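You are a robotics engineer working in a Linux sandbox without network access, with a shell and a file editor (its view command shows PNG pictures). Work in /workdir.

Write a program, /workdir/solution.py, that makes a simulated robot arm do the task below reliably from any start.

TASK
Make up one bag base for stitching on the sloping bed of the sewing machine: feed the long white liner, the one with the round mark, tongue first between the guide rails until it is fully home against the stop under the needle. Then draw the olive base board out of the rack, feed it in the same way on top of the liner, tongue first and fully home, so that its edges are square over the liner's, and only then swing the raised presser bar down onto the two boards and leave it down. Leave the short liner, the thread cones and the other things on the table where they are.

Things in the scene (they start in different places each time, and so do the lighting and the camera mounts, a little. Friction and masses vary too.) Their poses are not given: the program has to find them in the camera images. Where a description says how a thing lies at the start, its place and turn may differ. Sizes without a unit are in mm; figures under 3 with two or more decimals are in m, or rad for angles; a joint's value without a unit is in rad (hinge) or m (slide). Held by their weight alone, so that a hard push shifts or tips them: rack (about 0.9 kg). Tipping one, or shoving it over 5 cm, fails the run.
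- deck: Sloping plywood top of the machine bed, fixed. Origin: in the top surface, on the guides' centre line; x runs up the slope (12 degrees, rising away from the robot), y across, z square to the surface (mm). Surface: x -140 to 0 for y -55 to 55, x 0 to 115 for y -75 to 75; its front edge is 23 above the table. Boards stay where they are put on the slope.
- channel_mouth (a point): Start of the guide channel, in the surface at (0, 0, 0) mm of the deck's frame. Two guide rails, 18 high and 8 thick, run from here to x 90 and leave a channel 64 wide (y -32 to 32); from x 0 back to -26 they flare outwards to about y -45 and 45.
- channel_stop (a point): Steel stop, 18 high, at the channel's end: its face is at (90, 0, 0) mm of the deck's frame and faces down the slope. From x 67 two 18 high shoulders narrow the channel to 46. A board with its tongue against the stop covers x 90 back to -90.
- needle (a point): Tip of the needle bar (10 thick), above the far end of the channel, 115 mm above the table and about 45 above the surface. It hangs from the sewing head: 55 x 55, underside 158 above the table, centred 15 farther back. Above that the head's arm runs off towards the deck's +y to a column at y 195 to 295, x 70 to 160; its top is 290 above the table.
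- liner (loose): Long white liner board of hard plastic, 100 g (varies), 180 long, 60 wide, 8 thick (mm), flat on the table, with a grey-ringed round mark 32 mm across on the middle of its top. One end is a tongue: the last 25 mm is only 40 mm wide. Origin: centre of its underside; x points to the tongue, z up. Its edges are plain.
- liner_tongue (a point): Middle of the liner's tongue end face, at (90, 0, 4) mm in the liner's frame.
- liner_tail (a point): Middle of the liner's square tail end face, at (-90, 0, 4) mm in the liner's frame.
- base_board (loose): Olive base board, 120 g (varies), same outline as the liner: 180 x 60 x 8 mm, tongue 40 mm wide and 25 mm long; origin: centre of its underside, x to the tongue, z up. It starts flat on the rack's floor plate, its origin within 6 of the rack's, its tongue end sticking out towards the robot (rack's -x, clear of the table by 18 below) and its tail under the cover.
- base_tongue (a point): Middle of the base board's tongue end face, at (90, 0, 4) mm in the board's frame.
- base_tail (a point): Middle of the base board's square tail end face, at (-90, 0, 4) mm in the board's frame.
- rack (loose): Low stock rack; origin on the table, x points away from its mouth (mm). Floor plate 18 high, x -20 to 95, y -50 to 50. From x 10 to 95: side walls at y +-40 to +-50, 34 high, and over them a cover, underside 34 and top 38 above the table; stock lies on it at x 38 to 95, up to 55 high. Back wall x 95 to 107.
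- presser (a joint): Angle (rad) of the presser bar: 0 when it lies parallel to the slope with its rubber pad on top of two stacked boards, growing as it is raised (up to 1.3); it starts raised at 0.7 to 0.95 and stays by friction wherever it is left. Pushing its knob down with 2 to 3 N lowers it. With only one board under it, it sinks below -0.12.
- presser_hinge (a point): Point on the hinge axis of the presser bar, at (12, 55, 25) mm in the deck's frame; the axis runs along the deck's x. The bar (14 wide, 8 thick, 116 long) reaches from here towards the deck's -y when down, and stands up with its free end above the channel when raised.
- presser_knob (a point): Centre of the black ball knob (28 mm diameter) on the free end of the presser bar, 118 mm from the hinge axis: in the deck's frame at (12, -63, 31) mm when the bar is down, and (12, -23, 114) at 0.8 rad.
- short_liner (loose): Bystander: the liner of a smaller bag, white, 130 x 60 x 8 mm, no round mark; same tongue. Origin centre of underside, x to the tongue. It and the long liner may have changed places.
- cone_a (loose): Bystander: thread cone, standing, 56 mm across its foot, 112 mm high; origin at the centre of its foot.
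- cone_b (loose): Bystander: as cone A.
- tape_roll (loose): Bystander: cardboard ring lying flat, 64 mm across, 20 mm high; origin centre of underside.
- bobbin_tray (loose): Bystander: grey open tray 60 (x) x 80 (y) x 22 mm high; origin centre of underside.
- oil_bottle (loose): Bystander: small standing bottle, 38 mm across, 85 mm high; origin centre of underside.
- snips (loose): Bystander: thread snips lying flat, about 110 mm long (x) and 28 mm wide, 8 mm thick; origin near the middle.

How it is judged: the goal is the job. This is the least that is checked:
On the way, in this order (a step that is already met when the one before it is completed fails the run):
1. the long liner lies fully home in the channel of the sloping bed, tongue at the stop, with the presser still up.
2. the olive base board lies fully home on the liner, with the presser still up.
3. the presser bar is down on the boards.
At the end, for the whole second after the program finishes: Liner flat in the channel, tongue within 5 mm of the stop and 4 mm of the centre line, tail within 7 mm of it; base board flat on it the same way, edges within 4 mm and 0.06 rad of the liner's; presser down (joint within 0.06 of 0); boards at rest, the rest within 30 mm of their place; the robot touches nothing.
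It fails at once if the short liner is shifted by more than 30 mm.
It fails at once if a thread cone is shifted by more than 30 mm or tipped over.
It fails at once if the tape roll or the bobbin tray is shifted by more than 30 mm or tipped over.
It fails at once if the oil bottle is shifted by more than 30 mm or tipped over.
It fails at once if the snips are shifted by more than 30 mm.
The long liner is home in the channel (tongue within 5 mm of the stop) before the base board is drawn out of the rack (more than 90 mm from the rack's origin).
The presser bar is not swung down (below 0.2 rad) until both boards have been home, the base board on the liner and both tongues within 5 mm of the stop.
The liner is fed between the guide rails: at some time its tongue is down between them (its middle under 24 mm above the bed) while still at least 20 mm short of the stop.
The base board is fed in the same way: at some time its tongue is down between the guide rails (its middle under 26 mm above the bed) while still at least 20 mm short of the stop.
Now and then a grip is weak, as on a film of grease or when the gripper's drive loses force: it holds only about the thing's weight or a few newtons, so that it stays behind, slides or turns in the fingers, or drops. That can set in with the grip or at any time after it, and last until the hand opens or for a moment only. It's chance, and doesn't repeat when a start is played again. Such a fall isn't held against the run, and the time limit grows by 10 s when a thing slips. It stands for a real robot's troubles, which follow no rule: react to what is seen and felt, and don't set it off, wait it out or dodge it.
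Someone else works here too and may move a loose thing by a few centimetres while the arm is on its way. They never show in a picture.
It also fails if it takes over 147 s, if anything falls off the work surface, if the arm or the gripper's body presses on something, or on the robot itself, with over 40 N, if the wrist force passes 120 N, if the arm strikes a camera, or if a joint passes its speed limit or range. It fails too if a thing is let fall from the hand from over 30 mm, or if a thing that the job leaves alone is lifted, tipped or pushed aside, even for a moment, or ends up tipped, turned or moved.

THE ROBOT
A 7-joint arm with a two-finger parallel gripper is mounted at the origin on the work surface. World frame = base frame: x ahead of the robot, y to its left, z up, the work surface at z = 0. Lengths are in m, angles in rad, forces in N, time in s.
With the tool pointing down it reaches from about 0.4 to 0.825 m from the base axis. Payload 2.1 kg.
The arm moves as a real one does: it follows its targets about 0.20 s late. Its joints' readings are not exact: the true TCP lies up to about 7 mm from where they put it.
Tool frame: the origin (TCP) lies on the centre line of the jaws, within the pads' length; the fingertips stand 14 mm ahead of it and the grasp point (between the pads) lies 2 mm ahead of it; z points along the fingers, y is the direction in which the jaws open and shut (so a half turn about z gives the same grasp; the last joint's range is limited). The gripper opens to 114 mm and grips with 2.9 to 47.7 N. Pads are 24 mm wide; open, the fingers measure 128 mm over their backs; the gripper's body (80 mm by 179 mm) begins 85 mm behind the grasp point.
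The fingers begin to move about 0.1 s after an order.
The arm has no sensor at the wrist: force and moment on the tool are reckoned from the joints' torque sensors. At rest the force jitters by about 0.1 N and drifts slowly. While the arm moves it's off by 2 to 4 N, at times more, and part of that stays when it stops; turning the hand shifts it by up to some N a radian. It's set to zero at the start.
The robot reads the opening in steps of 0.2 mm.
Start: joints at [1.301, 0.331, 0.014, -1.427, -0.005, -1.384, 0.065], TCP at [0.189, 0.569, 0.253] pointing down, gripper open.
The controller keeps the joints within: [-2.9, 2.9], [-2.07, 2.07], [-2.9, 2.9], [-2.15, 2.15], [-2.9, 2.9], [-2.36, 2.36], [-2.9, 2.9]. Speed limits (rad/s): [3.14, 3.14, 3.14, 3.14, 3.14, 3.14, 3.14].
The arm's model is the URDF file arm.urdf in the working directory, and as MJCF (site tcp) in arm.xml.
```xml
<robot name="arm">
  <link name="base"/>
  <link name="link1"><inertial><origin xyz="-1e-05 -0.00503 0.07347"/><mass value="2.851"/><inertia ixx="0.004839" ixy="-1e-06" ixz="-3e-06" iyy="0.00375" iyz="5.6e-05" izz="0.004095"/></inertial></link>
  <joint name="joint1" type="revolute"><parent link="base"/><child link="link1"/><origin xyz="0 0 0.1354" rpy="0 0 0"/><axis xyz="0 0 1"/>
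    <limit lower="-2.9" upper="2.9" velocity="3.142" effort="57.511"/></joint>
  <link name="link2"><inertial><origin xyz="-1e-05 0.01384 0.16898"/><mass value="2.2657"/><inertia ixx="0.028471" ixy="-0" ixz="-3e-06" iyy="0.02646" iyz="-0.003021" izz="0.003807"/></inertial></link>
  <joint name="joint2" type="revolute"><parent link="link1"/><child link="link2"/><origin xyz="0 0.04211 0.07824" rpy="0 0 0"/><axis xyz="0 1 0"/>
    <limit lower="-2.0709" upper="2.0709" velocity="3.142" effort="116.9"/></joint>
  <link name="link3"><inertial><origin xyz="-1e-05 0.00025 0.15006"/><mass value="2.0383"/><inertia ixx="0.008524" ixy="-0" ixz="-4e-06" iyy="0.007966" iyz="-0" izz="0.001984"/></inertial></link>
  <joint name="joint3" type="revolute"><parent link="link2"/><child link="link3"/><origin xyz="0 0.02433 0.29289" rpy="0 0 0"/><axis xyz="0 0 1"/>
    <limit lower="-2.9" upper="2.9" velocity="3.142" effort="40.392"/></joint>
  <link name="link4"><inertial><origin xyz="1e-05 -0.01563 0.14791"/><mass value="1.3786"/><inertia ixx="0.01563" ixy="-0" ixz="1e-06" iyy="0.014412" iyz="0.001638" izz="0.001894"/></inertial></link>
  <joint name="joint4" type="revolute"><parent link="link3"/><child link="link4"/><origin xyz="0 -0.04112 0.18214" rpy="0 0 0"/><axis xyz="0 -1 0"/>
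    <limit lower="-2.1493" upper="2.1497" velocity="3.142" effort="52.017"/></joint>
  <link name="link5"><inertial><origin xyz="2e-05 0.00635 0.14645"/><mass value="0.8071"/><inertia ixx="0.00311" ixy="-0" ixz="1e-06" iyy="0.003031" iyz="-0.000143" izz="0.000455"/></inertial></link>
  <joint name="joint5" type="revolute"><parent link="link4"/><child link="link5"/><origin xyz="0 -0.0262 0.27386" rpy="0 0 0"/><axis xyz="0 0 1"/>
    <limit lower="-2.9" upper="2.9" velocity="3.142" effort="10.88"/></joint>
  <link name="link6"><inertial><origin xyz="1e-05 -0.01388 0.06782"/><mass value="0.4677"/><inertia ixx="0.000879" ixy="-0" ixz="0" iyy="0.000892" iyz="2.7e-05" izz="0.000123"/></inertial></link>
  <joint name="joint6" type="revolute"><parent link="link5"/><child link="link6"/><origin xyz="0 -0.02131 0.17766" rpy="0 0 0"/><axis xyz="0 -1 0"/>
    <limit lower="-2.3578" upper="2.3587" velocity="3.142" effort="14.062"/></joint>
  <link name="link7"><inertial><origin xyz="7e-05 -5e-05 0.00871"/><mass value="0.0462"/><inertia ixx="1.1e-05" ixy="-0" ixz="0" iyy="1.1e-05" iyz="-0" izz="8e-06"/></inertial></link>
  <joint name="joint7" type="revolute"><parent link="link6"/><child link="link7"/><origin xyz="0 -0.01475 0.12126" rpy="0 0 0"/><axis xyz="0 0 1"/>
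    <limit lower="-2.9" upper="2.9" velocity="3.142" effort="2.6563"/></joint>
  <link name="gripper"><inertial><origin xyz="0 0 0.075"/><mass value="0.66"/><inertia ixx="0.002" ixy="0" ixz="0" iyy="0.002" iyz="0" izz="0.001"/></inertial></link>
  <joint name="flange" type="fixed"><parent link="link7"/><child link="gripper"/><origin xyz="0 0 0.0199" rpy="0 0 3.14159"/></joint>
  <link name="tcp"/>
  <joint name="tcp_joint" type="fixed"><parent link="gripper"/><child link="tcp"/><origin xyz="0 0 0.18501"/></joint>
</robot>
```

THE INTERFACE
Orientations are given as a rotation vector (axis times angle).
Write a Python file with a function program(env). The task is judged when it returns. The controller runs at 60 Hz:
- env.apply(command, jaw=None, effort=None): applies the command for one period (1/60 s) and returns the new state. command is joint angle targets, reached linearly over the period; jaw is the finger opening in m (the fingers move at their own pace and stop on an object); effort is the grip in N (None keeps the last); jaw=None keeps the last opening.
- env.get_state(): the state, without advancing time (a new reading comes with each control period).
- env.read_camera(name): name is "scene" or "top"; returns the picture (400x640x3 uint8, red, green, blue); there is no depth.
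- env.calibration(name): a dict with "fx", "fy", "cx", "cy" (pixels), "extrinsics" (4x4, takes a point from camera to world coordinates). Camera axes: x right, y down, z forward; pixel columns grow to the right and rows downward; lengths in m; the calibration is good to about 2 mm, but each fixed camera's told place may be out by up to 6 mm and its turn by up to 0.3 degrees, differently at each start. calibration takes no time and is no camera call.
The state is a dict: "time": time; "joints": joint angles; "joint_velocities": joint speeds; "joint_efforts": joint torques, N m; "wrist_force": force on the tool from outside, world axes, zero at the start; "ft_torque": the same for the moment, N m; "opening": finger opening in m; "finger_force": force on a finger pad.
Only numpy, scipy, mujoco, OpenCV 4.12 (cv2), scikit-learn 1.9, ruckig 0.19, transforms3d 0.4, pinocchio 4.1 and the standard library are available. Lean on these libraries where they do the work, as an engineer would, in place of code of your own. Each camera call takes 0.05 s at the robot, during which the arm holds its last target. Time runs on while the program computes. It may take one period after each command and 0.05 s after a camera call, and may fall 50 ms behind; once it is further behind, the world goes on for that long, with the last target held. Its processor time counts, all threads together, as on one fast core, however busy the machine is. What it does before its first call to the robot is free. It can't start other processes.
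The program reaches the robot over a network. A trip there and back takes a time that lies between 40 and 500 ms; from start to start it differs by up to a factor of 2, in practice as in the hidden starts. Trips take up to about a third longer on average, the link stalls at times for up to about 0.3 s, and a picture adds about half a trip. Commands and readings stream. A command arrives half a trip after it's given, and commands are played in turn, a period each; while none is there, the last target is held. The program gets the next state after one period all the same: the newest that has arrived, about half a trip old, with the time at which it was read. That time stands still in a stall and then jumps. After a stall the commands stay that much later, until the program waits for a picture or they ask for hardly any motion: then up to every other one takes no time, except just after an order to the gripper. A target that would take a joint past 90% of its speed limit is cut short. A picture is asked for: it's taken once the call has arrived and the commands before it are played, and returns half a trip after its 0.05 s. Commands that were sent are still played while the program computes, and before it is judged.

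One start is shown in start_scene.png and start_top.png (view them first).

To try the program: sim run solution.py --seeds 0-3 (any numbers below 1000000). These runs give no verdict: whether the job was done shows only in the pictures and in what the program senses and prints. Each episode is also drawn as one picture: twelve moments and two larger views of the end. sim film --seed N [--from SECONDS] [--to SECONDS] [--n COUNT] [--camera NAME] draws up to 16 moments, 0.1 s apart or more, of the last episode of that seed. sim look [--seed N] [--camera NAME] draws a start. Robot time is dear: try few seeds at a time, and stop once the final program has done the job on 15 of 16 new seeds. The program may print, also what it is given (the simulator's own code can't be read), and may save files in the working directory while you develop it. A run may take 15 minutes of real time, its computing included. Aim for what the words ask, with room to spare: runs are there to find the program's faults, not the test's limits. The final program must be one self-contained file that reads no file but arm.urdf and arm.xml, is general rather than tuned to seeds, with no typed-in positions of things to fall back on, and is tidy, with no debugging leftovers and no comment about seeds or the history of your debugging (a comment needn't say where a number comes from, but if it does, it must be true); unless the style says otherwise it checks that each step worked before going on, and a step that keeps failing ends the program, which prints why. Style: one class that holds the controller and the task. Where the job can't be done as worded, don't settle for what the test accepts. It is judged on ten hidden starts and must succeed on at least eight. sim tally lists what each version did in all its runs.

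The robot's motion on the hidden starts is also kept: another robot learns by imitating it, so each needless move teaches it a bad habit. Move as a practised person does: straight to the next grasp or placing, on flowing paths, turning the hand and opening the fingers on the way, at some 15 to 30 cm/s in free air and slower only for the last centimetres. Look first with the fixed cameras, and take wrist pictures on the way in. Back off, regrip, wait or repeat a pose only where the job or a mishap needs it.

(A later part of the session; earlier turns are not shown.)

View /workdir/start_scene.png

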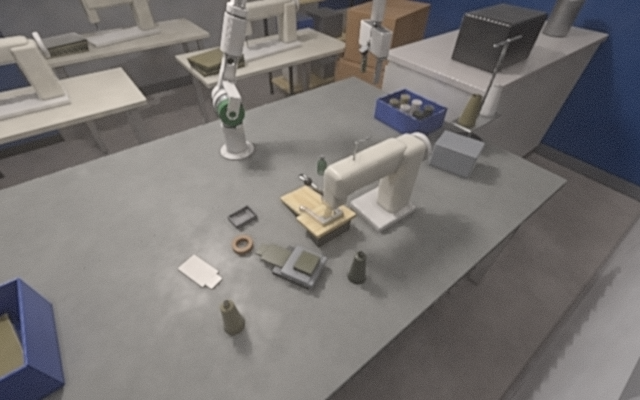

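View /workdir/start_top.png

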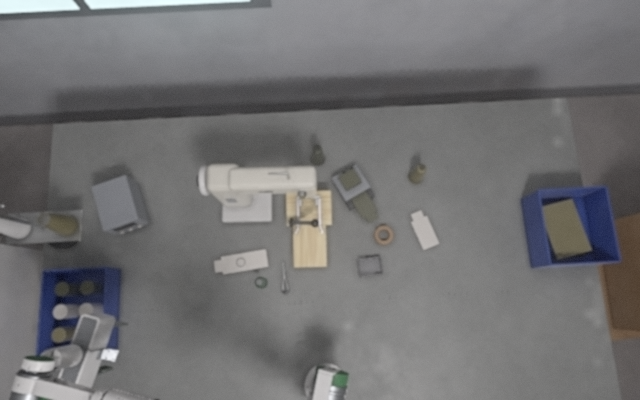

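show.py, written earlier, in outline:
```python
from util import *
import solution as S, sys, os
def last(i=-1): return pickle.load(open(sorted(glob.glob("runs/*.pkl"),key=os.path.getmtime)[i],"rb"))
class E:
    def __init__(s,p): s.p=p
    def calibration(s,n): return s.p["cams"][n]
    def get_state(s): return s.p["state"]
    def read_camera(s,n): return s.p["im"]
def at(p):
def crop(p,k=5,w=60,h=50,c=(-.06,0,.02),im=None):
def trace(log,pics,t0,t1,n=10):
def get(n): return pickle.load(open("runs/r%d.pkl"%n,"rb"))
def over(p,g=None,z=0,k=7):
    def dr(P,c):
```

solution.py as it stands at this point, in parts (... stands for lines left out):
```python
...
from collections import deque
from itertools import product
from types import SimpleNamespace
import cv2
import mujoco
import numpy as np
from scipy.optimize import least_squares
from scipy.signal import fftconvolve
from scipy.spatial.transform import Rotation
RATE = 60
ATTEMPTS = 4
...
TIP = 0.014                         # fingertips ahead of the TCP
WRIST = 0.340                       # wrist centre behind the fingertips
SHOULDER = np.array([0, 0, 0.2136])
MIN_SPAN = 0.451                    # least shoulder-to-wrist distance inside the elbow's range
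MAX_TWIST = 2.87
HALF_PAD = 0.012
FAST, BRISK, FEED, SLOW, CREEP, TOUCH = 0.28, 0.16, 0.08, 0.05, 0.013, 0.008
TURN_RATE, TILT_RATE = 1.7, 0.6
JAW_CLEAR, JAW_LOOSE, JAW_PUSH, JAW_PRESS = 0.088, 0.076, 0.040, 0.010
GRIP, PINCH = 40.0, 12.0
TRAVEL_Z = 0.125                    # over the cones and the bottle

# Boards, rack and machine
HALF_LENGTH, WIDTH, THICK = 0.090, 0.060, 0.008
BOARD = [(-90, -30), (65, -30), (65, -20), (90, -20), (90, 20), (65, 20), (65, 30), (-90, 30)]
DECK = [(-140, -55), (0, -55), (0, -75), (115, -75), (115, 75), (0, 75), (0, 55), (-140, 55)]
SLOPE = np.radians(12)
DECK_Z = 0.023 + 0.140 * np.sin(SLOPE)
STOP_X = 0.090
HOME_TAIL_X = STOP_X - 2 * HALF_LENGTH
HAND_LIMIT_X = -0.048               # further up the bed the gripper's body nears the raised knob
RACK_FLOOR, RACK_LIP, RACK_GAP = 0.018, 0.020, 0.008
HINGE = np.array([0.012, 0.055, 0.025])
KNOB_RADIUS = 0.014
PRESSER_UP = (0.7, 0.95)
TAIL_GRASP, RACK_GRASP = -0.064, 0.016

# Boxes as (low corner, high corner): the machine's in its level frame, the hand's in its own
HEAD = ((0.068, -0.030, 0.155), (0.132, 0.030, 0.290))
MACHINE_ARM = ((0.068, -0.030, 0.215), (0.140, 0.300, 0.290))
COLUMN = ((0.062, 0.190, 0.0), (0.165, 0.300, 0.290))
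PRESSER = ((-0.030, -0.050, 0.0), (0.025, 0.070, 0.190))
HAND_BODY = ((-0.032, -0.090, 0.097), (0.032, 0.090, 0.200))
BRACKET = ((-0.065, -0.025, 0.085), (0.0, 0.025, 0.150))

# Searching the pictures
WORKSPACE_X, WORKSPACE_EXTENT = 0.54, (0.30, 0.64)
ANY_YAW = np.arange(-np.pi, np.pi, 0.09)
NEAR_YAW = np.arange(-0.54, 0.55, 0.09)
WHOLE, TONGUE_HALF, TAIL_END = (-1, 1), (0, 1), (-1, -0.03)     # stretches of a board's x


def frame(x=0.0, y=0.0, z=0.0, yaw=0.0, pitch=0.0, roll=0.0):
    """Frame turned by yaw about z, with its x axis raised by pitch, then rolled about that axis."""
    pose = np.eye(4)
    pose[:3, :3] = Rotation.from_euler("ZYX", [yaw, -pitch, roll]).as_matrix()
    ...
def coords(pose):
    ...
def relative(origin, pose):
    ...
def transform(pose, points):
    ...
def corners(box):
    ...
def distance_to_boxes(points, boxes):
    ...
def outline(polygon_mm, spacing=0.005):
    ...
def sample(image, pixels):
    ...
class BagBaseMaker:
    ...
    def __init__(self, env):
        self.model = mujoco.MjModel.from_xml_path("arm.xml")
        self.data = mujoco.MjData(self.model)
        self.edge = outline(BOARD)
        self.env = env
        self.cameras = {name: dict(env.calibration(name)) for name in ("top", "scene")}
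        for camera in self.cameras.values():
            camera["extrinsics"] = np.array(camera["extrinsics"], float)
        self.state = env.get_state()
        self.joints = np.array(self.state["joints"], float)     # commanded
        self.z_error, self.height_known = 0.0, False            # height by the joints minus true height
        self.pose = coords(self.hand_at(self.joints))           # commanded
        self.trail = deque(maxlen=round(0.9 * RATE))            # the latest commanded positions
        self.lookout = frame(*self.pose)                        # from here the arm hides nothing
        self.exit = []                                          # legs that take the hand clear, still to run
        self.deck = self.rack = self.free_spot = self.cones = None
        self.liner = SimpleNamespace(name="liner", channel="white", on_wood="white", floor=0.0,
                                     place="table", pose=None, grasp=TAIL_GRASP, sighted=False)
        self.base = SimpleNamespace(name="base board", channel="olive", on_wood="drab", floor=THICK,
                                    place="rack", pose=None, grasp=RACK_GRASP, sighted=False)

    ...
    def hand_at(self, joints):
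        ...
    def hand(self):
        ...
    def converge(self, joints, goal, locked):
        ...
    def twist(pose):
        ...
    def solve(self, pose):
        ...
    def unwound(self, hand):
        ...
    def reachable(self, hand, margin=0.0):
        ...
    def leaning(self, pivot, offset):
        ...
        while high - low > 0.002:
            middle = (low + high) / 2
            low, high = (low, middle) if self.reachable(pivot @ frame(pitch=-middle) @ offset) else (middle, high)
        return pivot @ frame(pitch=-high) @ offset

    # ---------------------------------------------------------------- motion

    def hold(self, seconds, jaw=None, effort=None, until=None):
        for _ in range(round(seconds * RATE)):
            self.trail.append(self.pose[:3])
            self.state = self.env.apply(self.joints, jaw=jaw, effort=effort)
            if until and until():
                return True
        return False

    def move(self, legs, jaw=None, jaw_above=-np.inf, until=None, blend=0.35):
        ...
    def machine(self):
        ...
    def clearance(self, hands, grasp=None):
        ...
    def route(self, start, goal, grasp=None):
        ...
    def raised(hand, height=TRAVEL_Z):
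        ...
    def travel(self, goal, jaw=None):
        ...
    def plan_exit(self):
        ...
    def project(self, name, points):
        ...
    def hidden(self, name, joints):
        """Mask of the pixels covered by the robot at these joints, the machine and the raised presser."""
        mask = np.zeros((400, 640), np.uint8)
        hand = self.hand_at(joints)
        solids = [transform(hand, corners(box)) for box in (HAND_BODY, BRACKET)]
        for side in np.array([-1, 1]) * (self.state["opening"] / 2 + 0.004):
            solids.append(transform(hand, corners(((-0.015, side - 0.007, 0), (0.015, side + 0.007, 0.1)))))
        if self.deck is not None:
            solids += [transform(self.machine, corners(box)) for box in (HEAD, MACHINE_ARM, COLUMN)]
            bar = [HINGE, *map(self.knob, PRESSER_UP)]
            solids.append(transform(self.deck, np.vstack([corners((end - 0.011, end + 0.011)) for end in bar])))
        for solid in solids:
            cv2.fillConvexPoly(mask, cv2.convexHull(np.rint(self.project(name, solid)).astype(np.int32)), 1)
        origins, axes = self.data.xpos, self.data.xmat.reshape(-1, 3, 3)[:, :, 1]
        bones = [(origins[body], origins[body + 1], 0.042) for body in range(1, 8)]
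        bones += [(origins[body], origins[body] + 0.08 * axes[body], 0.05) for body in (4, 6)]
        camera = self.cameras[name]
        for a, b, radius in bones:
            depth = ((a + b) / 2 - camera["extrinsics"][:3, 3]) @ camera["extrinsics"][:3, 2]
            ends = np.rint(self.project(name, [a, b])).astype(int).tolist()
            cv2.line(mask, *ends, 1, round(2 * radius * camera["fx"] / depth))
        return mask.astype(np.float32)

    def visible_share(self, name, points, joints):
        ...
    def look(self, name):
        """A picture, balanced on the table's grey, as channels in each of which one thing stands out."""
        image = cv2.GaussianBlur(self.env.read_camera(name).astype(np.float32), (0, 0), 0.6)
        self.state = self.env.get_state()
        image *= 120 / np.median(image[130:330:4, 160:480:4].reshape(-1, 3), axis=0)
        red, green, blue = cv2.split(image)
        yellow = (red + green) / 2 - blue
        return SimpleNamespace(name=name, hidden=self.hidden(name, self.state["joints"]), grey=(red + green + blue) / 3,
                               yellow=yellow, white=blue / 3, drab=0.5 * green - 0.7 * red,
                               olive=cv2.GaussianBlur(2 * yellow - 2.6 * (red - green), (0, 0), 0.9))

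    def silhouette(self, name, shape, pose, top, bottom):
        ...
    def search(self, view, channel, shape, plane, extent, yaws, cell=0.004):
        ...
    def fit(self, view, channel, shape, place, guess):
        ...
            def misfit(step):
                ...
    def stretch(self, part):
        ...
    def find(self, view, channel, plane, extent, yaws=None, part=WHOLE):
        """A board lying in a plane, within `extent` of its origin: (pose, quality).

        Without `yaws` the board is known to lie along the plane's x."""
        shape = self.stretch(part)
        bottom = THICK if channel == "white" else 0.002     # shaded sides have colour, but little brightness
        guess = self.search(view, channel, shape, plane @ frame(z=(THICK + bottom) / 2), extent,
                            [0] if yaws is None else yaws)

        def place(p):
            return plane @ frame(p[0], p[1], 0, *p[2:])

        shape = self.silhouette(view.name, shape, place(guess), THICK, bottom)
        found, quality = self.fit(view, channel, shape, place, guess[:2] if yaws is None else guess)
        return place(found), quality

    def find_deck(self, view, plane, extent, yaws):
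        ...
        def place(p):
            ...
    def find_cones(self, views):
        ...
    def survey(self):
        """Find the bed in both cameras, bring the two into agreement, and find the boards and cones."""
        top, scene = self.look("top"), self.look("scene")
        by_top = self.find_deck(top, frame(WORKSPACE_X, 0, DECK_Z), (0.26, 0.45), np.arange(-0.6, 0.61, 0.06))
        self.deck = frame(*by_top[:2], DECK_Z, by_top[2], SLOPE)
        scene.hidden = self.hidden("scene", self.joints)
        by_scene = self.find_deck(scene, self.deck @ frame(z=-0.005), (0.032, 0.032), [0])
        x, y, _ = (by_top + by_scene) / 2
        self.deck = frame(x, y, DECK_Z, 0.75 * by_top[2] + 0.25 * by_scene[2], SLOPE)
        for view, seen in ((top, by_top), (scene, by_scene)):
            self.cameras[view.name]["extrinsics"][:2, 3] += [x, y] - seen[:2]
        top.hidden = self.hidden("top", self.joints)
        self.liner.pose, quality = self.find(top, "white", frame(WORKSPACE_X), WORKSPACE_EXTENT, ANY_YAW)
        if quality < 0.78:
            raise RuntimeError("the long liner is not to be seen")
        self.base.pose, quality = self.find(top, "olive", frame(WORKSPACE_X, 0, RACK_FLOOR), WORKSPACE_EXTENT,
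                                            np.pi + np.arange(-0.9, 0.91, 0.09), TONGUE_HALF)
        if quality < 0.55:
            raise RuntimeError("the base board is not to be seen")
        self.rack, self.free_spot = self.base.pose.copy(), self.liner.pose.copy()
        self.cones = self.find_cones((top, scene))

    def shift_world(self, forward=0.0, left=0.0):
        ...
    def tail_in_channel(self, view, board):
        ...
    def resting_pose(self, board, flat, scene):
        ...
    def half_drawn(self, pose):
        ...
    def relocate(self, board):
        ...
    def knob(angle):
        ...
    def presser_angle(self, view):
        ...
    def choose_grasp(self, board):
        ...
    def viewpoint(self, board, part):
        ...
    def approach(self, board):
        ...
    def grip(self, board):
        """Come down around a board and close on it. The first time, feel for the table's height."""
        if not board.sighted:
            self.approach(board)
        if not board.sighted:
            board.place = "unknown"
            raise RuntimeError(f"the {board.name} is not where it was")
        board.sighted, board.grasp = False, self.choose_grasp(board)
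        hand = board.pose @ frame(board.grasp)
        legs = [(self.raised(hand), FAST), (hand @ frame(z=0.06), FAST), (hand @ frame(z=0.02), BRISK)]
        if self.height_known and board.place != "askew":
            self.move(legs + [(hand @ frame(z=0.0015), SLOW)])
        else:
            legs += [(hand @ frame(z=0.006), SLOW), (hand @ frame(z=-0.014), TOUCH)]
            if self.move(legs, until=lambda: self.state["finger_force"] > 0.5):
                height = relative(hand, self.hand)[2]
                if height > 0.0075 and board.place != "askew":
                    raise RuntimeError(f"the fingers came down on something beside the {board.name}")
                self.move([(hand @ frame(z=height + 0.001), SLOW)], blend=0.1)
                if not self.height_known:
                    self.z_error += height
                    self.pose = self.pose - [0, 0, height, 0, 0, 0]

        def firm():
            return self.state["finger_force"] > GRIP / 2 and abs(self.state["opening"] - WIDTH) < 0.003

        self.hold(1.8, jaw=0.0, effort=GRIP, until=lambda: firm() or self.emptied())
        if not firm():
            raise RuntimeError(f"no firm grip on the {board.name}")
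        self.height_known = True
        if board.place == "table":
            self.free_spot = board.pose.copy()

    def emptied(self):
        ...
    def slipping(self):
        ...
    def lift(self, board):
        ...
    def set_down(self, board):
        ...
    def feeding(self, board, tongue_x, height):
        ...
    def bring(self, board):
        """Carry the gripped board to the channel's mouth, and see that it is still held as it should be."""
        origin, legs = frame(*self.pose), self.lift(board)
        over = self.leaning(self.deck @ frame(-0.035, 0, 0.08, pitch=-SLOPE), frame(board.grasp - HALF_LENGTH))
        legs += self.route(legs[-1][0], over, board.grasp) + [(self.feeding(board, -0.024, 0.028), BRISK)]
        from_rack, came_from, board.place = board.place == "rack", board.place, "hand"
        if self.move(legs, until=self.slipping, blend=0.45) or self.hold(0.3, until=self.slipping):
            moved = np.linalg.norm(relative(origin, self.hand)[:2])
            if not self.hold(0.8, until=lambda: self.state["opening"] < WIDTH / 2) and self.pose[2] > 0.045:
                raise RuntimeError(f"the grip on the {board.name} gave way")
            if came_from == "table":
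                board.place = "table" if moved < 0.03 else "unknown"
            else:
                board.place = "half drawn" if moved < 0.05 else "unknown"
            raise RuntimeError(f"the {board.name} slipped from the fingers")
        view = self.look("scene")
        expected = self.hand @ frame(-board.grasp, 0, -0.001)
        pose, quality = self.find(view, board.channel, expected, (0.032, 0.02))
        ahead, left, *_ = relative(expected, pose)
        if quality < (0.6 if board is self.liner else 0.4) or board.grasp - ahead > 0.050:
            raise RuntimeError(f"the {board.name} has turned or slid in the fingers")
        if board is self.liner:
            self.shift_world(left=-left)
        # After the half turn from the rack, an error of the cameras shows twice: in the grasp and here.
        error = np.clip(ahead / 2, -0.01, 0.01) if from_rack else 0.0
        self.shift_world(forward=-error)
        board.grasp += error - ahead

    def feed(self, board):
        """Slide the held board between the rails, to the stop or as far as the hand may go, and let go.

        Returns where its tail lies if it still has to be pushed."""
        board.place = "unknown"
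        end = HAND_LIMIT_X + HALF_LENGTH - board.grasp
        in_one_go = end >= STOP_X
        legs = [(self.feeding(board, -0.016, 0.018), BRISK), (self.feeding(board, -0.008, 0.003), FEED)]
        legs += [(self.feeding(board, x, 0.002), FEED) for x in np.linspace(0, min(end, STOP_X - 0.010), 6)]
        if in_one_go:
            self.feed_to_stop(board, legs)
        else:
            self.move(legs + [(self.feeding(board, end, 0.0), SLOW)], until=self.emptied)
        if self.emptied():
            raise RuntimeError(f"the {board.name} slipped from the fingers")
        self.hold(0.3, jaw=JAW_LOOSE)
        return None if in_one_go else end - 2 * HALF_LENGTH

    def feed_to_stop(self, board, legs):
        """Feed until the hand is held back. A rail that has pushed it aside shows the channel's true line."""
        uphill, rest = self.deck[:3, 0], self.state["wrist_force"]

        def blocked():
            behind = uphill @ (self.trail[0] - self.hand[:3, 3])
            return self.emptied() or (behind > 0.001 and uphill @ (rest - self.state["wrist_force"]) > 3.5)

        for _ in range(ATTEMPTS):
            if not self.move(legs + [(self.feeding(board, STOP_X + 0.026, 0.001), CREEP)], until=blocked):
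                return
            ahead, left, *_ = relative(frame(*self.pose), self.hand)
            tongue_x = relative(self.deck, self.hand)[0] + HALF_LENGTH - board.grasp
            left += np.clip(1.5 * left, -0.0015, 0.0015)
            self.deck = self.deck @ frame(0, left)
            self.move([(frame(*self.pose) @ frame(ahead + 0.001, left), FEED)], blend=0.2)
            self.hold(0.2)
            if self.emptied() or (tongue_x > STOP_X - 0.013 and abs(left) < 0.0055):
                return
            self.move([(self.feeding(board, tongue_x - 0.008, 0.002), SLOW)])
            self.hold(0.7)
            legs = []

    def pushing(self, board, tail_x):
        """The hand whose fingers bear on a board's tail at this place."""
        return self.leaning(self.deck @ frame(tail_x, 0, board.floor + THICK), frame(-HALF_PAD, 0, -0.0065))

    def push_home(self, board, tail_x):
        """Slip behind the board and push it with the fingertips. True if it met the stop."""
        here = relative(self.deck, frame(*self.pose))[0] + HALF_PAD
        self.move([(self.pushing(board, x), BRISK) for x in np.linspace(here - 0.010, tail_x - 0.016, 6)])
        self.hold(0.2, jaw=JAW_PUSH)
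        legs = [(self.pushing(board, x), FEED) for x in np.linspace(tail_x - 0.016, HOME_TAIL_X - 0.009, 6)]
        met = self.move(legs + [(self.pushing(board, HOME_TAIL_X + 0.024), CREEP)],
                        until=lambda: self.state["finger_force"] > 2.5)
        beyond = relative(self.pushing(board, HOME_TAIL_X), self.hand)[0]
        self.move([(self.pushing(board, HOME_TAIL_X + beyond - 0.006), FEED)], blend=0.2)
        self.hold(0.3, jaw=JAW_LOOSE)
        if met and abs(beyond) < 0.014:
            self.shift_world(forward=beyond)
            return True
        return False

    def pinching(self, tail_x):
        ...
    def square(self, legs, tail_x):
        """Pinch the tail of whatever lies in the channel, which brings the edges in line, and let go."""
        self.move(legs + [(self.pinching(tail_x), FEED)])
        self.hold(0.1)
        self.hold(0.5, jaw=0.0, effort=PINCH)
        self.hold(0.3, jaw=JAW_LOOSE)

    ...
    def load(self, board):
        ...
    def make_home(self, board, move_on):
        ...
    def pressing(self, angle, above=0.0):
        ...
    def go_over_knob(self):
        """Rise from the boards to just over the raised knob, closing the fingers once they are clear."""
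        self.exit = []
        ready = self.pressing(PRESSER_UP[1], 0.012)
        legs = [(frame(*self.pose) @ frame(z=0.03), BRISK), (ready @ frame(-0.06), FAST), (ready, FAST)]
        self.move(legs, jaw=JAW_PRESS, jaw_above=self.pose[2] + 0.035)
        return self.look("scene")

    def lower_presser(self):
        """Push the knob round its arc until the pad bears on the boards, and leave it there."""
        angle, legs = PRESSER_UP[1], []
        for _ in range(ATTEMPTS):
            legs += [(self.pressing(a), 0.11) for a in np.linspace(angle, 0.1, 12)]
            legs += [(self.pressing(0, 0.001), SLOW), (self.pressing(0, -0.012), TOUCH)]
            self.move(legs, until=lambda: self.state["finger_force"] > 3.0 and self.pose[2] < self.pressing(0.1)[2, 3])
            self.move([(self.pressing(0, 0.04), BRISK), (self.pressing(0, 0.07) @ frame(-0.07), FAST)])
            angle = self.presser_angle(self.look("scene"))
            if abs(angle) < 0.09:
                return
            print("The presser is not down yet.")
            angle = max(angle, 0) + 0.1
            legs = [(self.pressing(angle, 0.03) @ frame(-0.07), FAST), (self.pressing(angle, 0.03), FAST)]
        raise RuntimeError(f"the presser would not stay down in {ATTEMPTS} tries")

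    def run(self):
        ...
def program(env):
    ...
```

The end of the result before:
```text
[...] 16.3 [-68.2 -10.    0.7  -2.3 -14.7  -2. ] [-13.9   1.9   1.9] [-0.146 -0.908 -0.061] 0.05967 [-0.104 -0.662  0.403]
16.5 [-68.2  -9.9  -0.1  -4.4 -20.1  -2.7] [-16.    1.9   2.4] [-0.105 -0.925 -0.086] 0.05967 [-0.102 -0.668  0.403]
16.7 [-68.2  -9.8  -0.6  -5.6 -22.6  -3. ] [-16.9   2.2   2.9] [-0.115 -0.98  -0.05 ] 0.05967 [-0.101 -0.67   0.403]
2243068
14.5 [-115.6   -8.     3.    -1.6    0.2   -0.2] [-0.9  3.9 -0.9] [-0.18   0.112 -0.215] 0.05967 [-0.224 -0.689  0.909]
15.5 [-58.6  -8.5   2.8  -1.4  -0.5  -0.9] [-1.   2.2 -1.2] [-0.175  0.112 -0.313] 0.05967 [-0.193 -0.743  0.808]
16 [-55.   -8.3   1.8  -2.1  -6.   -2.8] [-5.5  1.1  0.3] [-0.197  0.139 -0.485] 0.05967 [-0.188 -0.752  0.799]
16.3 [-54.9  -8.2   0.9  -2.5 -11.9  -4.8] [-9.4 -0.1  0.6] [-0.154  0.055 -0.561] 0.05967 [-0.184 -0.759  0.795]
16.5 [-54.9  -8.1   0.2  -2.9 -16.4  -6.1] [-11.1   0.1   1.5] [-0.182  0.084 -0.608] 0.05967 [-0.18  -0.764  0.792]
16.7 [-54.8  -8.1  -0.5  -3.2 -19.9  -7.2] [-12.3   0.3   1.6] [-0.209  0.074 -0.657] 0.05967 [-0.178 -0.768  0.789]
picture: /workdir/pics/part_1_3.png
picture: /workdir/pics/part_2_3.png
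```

```bash
cd /workdir; cat > x3.py <<'E'
def _run(m):
    m.survey(); b=m.liner; m.grip(b); m.bring(b); b.grasp=-.064; D=m.deck.copy()
    def at(x,y,h=.003,yaw=0): return m.leaning(D@frame(x,y,h,yaw),frame(b.grasp-.09,0,.001))
    def rep(tag):
        H=m.hand; R=H[:3,:3]; L=m.env.log[-10:]; F=R.T@np.mean([l[2]["wrist_force"] for l in L],0); M=R.T@np.mean([l[2]["ft_torque"] for l in L],0)-np.cross([0,0,-.199],F)
        print(tag,(relative(D,H@frame(.154))*_K),(relative(D,H)*_K)[:3],F,"%.2f"%M[2])
    m.move([(at(-.016,-.005,.018),.1),(at(-.008,-.005),.08)]+[(at(x,-.005),.06) for x in np.linspace(0,.055,5)]); m.hold(1); rep("start")
    for y in(-.007,-.009,-.011,-.013,-.015,-.011,-.007,-.003,.001,-.003):
        m.move([(at(.055,y),.02)],blend=.2); m.hold(1.); rep("y %.0f"%(y*1e3))
    for y in(-.004,-.006,-.008,-.010):
        m.move([(at(.055,y),.03)],blend=.2); m.hold(.7); m.move([(at(.076,y),.03)],blend=.2); m.hold(1.); rep("in %.0f"%(y*1e3))
        m.move([(at(.055,y),.04)],blend=.2)
    m.look("scene")
_M.run=_run
E
./mkdev.sh x3.py; sim run dev.py --seeds 3
```

```text
seed 3: ran (47.33 s, 0.24 s of it while the program computed)
  peaks (forces smoothed over 0.04 s; joint_speed as a share of its limit): {'wrist_N': 16.26, 'joint_speed': 0.45}; upsets: ['liner was moved 25 mm at 5.1 s']
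  printed:
     1.2 pic 1 top white [ -68.5 -452.9   88.9] 1.00
     1.2 pic 1 top olive [  14.  -278.1  175.9] 0.98
     6.5 pic 2 scene white [22.1 12.1 -0.1] 1.00
     9.8 gripped table -64 z1.6
     14.6 pic 3 scene white [1.5 3.5 0. ] 0.92
    start [54.8 -5.3  3.9 -0.  -0.  -0. ] [-99.2  -5.2   4. ] [-0.9 -0.7 -1.6] -0.03
    y -7 [55.8 -6.8  3.9 -0.   0.  -0. ] [-98.2  -6.8   3.8] [ 0.3 -1.3 -1.6] -0.05
    y -9 [54.9 -6.9  4.1  0.2  0.   0.1] [-99.1  -7.5   4. ] [-0.1  1.  -1.4] 0.17
    y -11 [56.1 -6.9  4.9  0.4  0.2  0.2] [-97.9  -8.    4.2] [-1.8  5.  -2. ] 0.52
    y -13 [56.  -6.8  5.1  0.7  0.3  0.3] [-98.   -8.7   4.4] [-1.9  6.9 -2.1] 0.69
    y -15 [55.8 -6.7  5.2  0.9  0.3  0.4] [-98.1  -9.2   4.5] [-1.7  8.3 -2.4] 0.82
    y -11 [56.  -6.9  5.5  0.6  0.3  0.3] [-98.   -8.4   4.6] [-0.9  6.6 -2.7] 0.69
    y -7 [55.2 -7.3  4.1 -0.   0.  -0. ] [-98.8  -7.3   4. ] [ 0.6  3.6 -2.5] 0.42
    y -3 [54.4 -6.2  3.4 -0.3 -0.1 -0.2] [-99.6  -5.4   3.8] [-1.  -3.  -2.6] -0.12
    y 1 [55.3 -4.3  3.8 -0.7 -0.  -0.2] [-98.6  -2.5   3.9] [ 0.6 -7.7 -2.6] -0.80
    y -3 [55.6 -4.2  3.4 -0.3 -0.1 -0.2] [-98.4  -3.5   3.6] [ 0.  -7.1 -2.9] -0.73
    in -4 [70.  -4.3  1.   0.2 -0.6 -0.2] [-84.   -4.9   2.6] [-6.3 -5.  -1.1] -0.46
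    in -6 [70.2 -4.6  0.9  0.3 -0.6 -0.1] [-83.8  -5.3   2.5] [-6.8 -3.3 -1.1] -0.14
    in -8 [76.3 -5.9  4.2  0.1  0.1  0.2] [-77.7  -6.2   4. ] [-4.   3.  -2.2] 0.25
    in -10 [72.6 -6.   3.6  0.3 -0.1  0.2] [-81.3  -6.8   4. ] [-5.   5.7 -1.9] 0.40
    runs/r2245658.pkl deck [560.8 191.4   2. ] qmax [214. 233.]
seed 3 drawn, picture: /workdir/pics/film_23_3.png
1 run
```

```bash
cd /workdir; python3 - <<'E'
from show import *
rows=[]
for n,i,g in((2243296,3,-.064),(2238901,3,-.064),(2243548,3,-.064),(2243296,4,None),(2243548,4,None),(2243217,6,.016),(2243068,5,.016)):
    log,pics=get(n); p=pics[i]; m=at(p); v=m.look("scene")
    T=(m.hand@S.frame(-g,0,-.001) if g else m.deck)@S.frame(z=.008)
    X,Y=np.meshgrid(np.arange(-.17,.14,.0008),np.arange(.06,-.06,-.0008)); px=m.project("scene",S.transform(T,np.stack([X,Y,0*X],-1)))
    rgb=cv2.remap(p["im"],px.astype(np.float32),None,cv2.INTER_CUBIC); h=S.sample(v.hidden,px)>.5
    chs=(v.white*3,v.white*3-v.yellow*1.2,v.drab*2+200) if g!=.016 else (v.olive*3+80,v.drab*2+200,v.yellow*3+80)
    r=[rgb]+[np.repeat(np.clip(S.sample(c,px),0,255)[...,None],3,2).astype(np.uint8) for c in chs]+[rgb*(~h[...,None])]
    for o in r:
        for q in m.edge[0]: cv2.circle(o,(int((q[0]+.17)/.0008),int((.06-q[1])/.0008)),1,(0,0,255),-1)
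    rows.append(np.hstack(r))
save("a.png",np.vstack(rows))
E
```

View /workdir/pics/a.png

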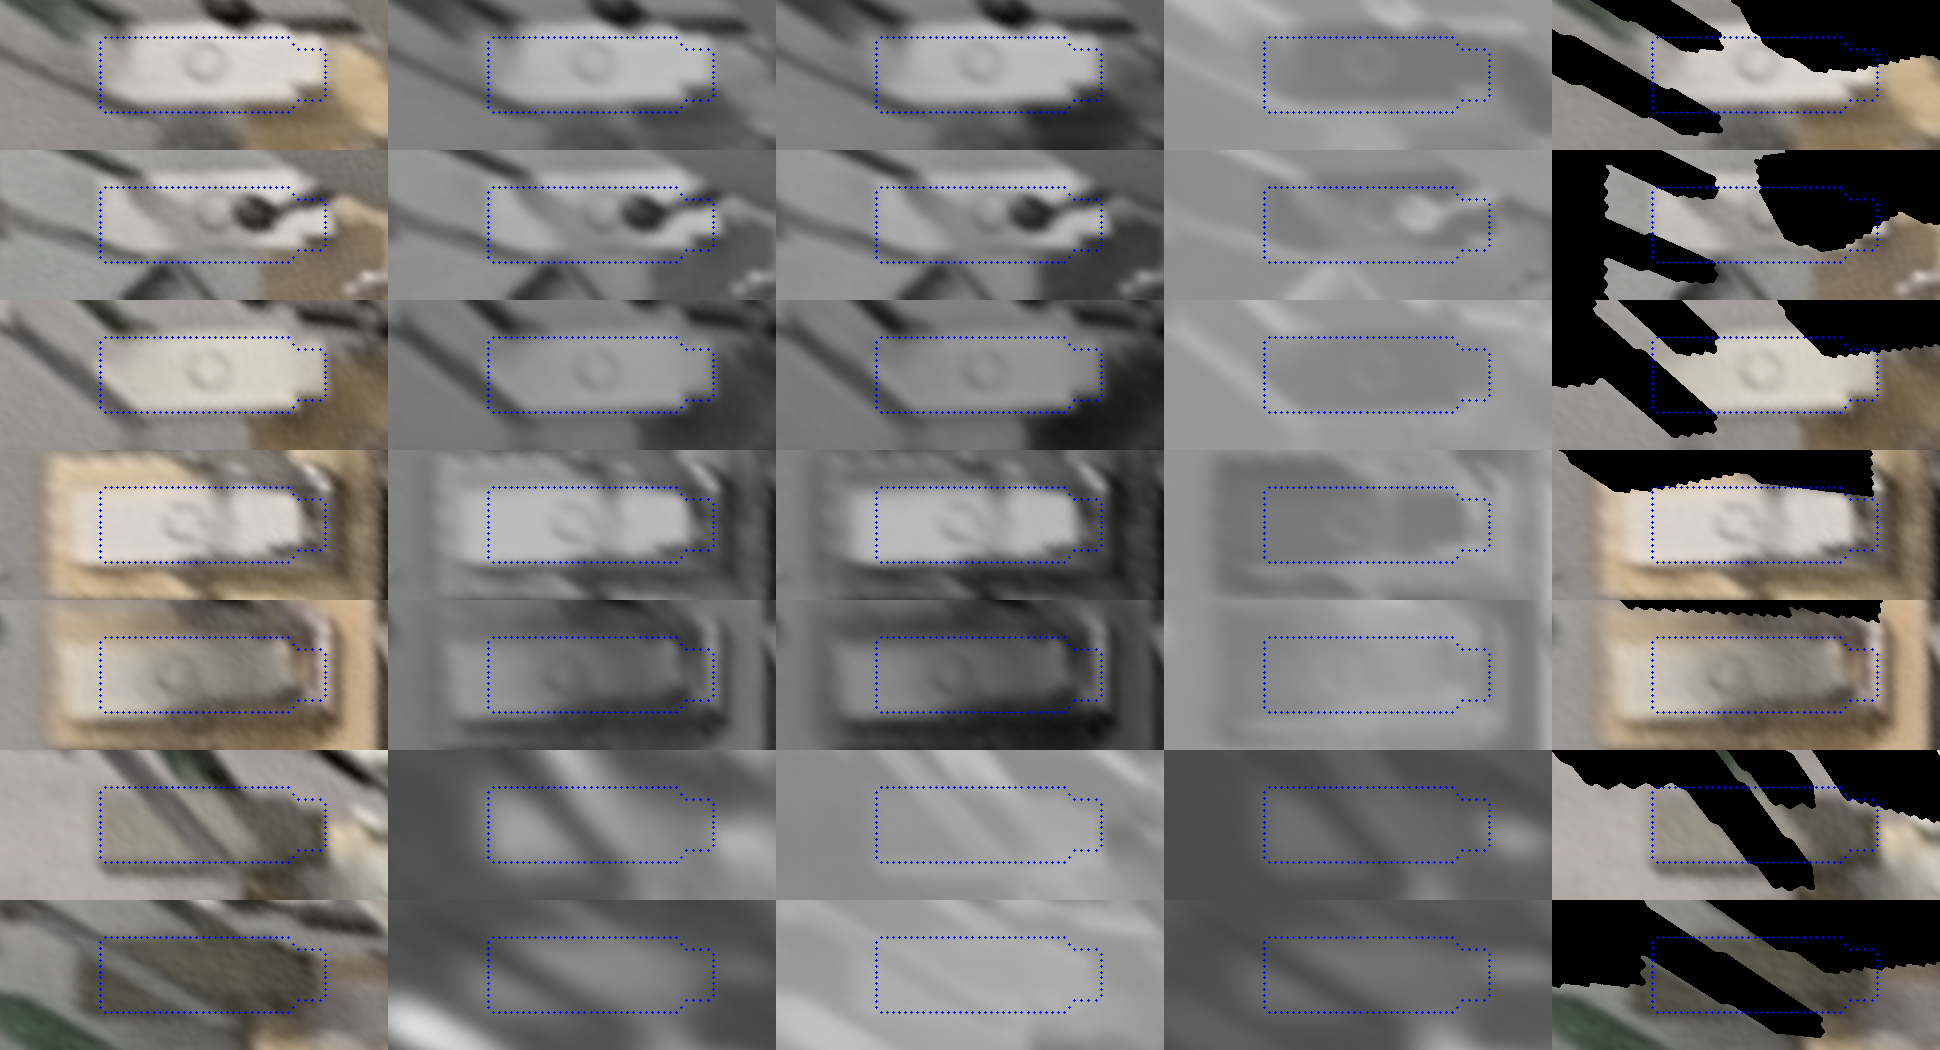

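```bash
cd /workdir; cat > ed.py <<'E'
s=open("solution.py").read()
def rep(a,b):
    global s
    assert s.count(a)==1,(s.count(a),a); s=s.replace(a,b)
def between(a,b,new):
    global s
    i=s.index(a); j=s.index(b,i); s=s[:i]+new+s[j:]
def done(): open("solution.py","w").write(s)
E
python3 - <<'E'
from ed import *
rep("0.088, 0.076, 0.040, 0.010","0.088, 0.076, 0.036, 0.010")
rep("GRIP, PINCH = 40.0, 12.0","GRIP, PINCH, GUIDE = 40.0, 12.0, 5.0")
rep("PRESSER_UP = (0.7, 0.95)","PRESSER_UP = 0.95                   # the highest it starts")
rep("WHOLE, TONGUE_HALF, TAIL_END = (-1, 1), (0, 1), (-1, -0.03)     # stretches of a board's x",
"# Stretches of a board's x\nWHOLE, TONGUE_HALF, TAIL_END, BEYOND_FINGERS = (-1, 1), (0, 1), (-1, -0.03), (-0.06, 1)")
rep("""        self.lookout =""","""        self.forces = deque([0.0], maxlen=5)                    # the latest pad forces
        self.lookout =""")
rep("self.deck = self.rack = self.free_spot = self.cones = None","self.deck = self.rack = self.free_spot = self.cones = None\n        self.presser = PRESSER_UP")
rep('on_wood="white"','on_wood="pale"')
rep("""            if until and until():
                return True
        return False

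    def move""","""            self.forces.append(self.state["finger_force"])
            if until and until():
                return True
        return False

    def move""")
between("            bar = [HINGE,","        for solid in solids","""            knob = self.knob(self.presser)
            solids.append(transform(self.deck, np.vstack([corners((end - 0.007, end + 0.007)) for end in (HINGE, knob)])))
            solids.append(transform(self.deck, corners((knob - 0.012, knob + 0.012))))
""")
rep("yellow=yellow, white=blue / 3, drab","yellow=yellow, white=blue / 3, pale=blue / 3 - 0.4 * yellow, drab")
rep('THICK if channel == "white" else','THICK if channel in ("white", "pale") else')
rep("""        top.hidden = self.hidden("top", self.joints)
""","""        self.presser = self.presser_angle(top)
        top.hidden = self.hidden("top", self.joints)
""")
between("        pose, quality = self.find(view, board.channel, expected","        if board is self.liner:\n            self.shift","""        pose, quality = self.find(view, board.channel, expected, (0.032, 0.02), [-0.06, 0, 0.06],
                                  BEYOND_FINGERS if board.grasp < -0.04 else WHOLE)
        ahead, left, _, skew, *_ = relative(self.hand, pose @ frame(board.grasp))
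        if quality < (0.6 if board is self.liner else 0.4) or abs(skew) > 0.16 or board.grasp - ahead > 0.050:
            raise RuntimeError(f"the {board.name} has turned or slid in the fingers")
""")
between("    def feed(self, board):","    def pushing","""    def feed(self, board):
        \"\"\"Slide the held board between the rails, to the stop or as far as the hand may go, and let go.

        Returns where its tail lies if it still has to be pushed.\"\"\"
        board.place = "unknown"
        end = HAND_LIMIT_X + HALF_LENGTH - board.grasp
        legs = [(self.feeding(board, -0.016, 0.018), BRISK), (self.feeding(board, -0.008, 0.003), FEED)]
        legs += [(self.feeding(board, x, 0.002), FEED) for x in np.linspace(0, min(end, STOP_X - 0.010), 6)]
        if end >= STOP_X:
            end = self.feed_to_stop(board, legs)
        else:
            self.move(legs + [(self.feeding(board, end, 0.0), SLOW)], until=self.emptied)
            self.hold(0.3, jaw=JAW_LOOSE)
        if self.emptied():
            raise RuntimeError(f"the {board.name} slipped from the fingers")
        return end - 2 * HALF_LENGTH if end < STOP_X - 0.015 else None

    def feed_to_stop(self, board, legs):
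        \"\"\"Feed until the hand is held back, and let go. Returns how far the tongue got.

        Once the tongue is on the bed the grip eases, so that the rails can turn a skewed board straight.\"\"\"
        uphill, rest = self.deck[:3, 0], self.state["wrist_force"]
        landed = uphill @ self.feeding(board, -0.008, 0.003)[:3, 3]

        def blocked():
            if uphill @ self.pose[:3] > landed:
                self.effort = GUIDE
            behind = uphill @ (self.trail[0] - self.hand[:3, 3])
            return self.emptied() or (behind > 0.001 and uphill @ (rest - self.state["wrist_force"]) > 3.5)

        self.move(legs + [(self.feeding(board, STOP_X + 0.024, 0.001), CREEP)], until=blocked)
        ahead, left, *_ = relative(frame(*self.pose), self.hand)
        tongue_x = relative(self.deck, self.hand)[0] + HALF_LENGTH - board.grasp
        # A rail that has pushed the hand aside shows the channel's true line.
        left += np.clip(left, -0.001, 0.001)
        self.deck = self.deck @ frame(0, left)
        self.move([(frame(*self.pose) @ frame(ahead + 0.002, left), FEED)], jaw=JAW_LOOSE, blend=0.2)
        return tongue_x

""")
rep("    def hold(self, seconds, jaw=None, effort=None, until=None):","    def hold(self, seconds, jaw=None, until=None):")
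rep("jaw=jaw, effort=effort)","jaw=jaw, effort=self.effort)")
rep("        self.presser = PRESSER_UP\n","        self.presser, self.effort = PRESSER_UP, GRIP\n")
rep("        self.hold(1.8, jaw=0.0, effort=GRIP,","        self.effort = GRIP\n        self.hold(1.8, jaw=0.0,")
rep("        self.hold(0.5, jaw=0.0, effort=PINCH)","        self.effort = PINCH\n        self.hold(0.5, jaw=0.0)")
rep("""        self.move([(self.pushing(board, x), BRISK) for x in np.linspace(here - 0.010, tail_x - 0.016, 6)])
""","""        back = [(self.pushing(board, x), BRISK) for x in np.linspace(here - 0.010, tail_x - 0.016, 6)]
        self.move(back, jaw=JAW_CLEAR)
""")
rep("""until=lambda: self.state["finger_force"] > 2.5)""","until=lambda: min(self.forces) > 2.0)")
rep("PRESSER_UP[1], 0.012","PRESSER_UP, 0.012"); rep("PRESSER_UP[1], []","PRESSER_UP, []")
rep("""until=lambda: self.state["finger_force"] > 3.0 and self.pose[2] < self.pressing(0.1)[2, 3])""","until=lambda: min(self.forces) > 2.5 and relative(down, self.hand)[2] < 0.007)")
rep("        angle, legs = PRESSER_UP, []","        angle, legs, down = PRESSER_UP, [], self.pressing(0)")
done()
E
python3 - <<'E'
s=open("/workdir/mkdev.sh").read()
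s=s.replace('''d=s.deck; super().feed_to_stop(b,l); s.p("stop at %.1f left %.1f"%((relative(s.deck,s.hand)[0]+.09-b.grasp)*1e3,relative(d,s.deck)[1]*1e3))''','''d=s.deck; r=super().feed_to_stop(b,l); s.p("stop at %.1f left %.1f"%(r*1e3,relative(d,s.deck)[1]*1e3)); return r''')
s=s.replace('''"%.0f z%.1f"%(b.grasp*1e3,s.z_error*1e3))''','''"%.0f z%.1f open %.1f"%(b.grasp*1e3,s.z_error*1e3,s.state["opening"]*1e3))''')
open("/workdir/mkdev.sh","w").write(s)
E
./mkdev.sh; sim run dev.py --seeds 2,3,5,6
```

```text
seed 2: ran (42.94 s, 0.23 s of it while the program computed)
  peaks (forces smoothed over 0.04 s; joint_speed as a share of its limit): {'wrist_N': 28.79, 'joint_speed': 0.56}; upsets: ['liner was moved 19 mm at 3.0 s']
  printed:
     0.9 presser 0.84
     0.9 pic 1 top white [ -1.4 360.5 146.6] 1.00
     0.9 pic 1 top olive [  33.2 -252.8  145.8] 0.95
     3.7 pic 2 top white [-19.1  -1.4   0.1] 1.00
     7.2 gripped table -30 z1.7 open 59.8
     11.1 pic 3 scene white [-7.8  9.4  0.6] 0.89
     17.0 push from -116 True 0.2
     20.6 pic 4 scene olive [-1.5  0.7 -4.9] 0.98
     20.6 pic 4 scene pale [19.1 -3.5 -0. ] 1.00
     20.6 tail -90.9
     22.5 gripped rack 16 z1.7 open 59.7
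     27.2 pic 5 scene olive [-2.4 -1.   3.4] 0.88
     33.4 push from -155 True -2.4
     36.8 pic 6 scene drab [22.2 -5.8 -0. ] 0.89
     36.8 tail -87.8
     41.4 presser -0.08
     41.4 pressed 12.3 N at [-0.3  1.  -4. ]
    Both boards are home and the presser is down.
    runs/r2247673.pkl deck [613.8 133.6  -9.2] qmax [214. 283.]
seed 3: ran (55.1 s, 0.2 s of it while the program computed)
  peaks (forces smoothed over 0.04 s; joint_speed as a share of its limit): {'wrist_N': 26.74, 'joint_speed': 0.47}; upsets: ['liner was moved 25 mm at 5.1 s']
  printed:
     1.2 presser 0.86
     1.2 pic 1 top white [ -68.5 -453.1   88.9] 1.00
     1.2 pic 1 top olive [  14.  -278.5  175.4] 0.98
     6.4 pic 2 scene white [22.5 12.3 -0. ] 1.00
     9.7 gripped table -64 z1.6 open 60.2
     14.5 pic 3 scene white [ 5.1 -3.1 -2.8] 0.97
     17.3 stop at 75.9 left -1.8
     21.3 pic 4 scene olive [-0.9 -0.9 -0.6] 0.98
     21.3 pic 4 scene pale [ 7.5 -0.1  0. ] 0.97
     21.3 tail -102.5
    The liner is not home yet.
     29.3 push from -102 True 0.2
     32.8 pic 5 scene olive [ 0.8  0.5 -0. ] 0.98
     32.8 pic 5 scene pale [18.8 -0.4  0. ] 1.00
     32.8 tail -91.2
     34.8 gripped rack 16 z1.6 open 59.5
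     39.6 pic 6 scene olive [-1.9  1.6 -2. ] 0.63
     45.6 push from -155 True -0.8
     49.2 pic 7 scene drab [22.3 -2.6  0. ] 1.00
     49.2 tail -87.7
     53.5 presser -0.00
     53.5 pressed 12.0 N at [ 0.2 -1.  -3.6]
    Both boards are home and the presser is down.
    runs/r2247966.pkl deck [561.2 192.9   2. ] qmax [214. 276.]
seed 5: ran (41.78 s, 0.18 s of it while the program computed)
  peaks (forces smoothed over 0.04 s; joint_speed as a share of its limit): {'wrist_N': 30.54, 'joint_speed': 0.55}
  printed:
     1.2 presser 0.88
     1.2 pic 1 top white [  3.3 324.5 173.1] 1.00
     1.2 pic 1 top olive [  -7.3 -186.6  155. ] 0.98
     4.1 pic 2 top white [-0.3  0.1  0. ] 1.00
     7.5 gripped table -64 z1.7 open 59.8
     11.8 pic 3 scene white [-6.8  7.5 -0.1] 0.85
     15.5 stop at 89.3 left 1.5
     19.1 pic 4 scene olive [-3.6  2.1 -1.6] 0.98
     19.1 pic 4 scene pale [20.2 -6.   0. ] 1.00
     19.1 tail -89.8
     21.1 gripped rack 16 z1.7 open 59.7
     25.8 pic 5 scene olive [-6.6 -2.8  3.5] 0.92
     31.9 push from -157 True -1.3
     35.5 pic 6 scene drab [23.2 -7.8  0. ] 0.94
     35.5 tail -86.8
     40.2 presser -0.04
     40.2 pressed 13.0 N at [-0.1  1.8 -3.9]
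    Both boards are home and the presser is down.
    runs/r2247656.pkl deck [617.4  11.8  -5. ] qmax [213. 287.]
seed 6: ran (42.48 s, 0.1 s of it while the program computed)
  peaks (forces smoothed over 0.04 s; joint_speed as a share of its limit): {'wrist_N': 32.84, 'joint_speed': 0.53}
  printed:
     1.4 presser 0.92
     1.4 pic 1 top white [ 26.6 266.5 -86.9] 1.00
     1.4 pic 1 top olive [ 105.3 -207.3  177.6] 1.00
     4.4 pic 2 top white [ 0.2  0.  -0. ] 1.00
     7.7 gripped table -64 z1.6 open 59.7
     11.3 pic 3 scene white [3.  6.9 0. ] 0.86
     15.2 stop at 89.1 left 0.7
     19.0 pic 4 scene olive [-0.5 -0.7  0.9] 0.86
     19.0 pic 4 scene pale [18.1 -0.5  0. ] 0.94
     19.0 tail -91.9
     21.1 gripped rack 16 z1.6 open 59.5
     26.0 pic 5 scene olive [ 0.7 -3.   0. ] 0.90
     32.4 push from -154 True 1.3
     36.1 pic 6 scene drab [20.4 -3.   0. ] 1.00
     36.1 tail -89.6
     40.9 presser -0.02
     40.9 pressed 14.1 N at [-0.2 -0.1 -3.6]
    Both boards are home and the presser is down.
    runs/r2247608.pkl deck [637.2  24.9  -2.5] qmax [213. 281.]
seed 2 drawn, picture: /workdir/pics/film_27_2.png
seed 3 drawn, picture: /workdir/pics/film_27_3.png
seed 5 drawn, picture: /workdir/pics/film_27_5.png
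seed 6 drawn, picture: /workdir/pics/film_27_6.png
4 run
```

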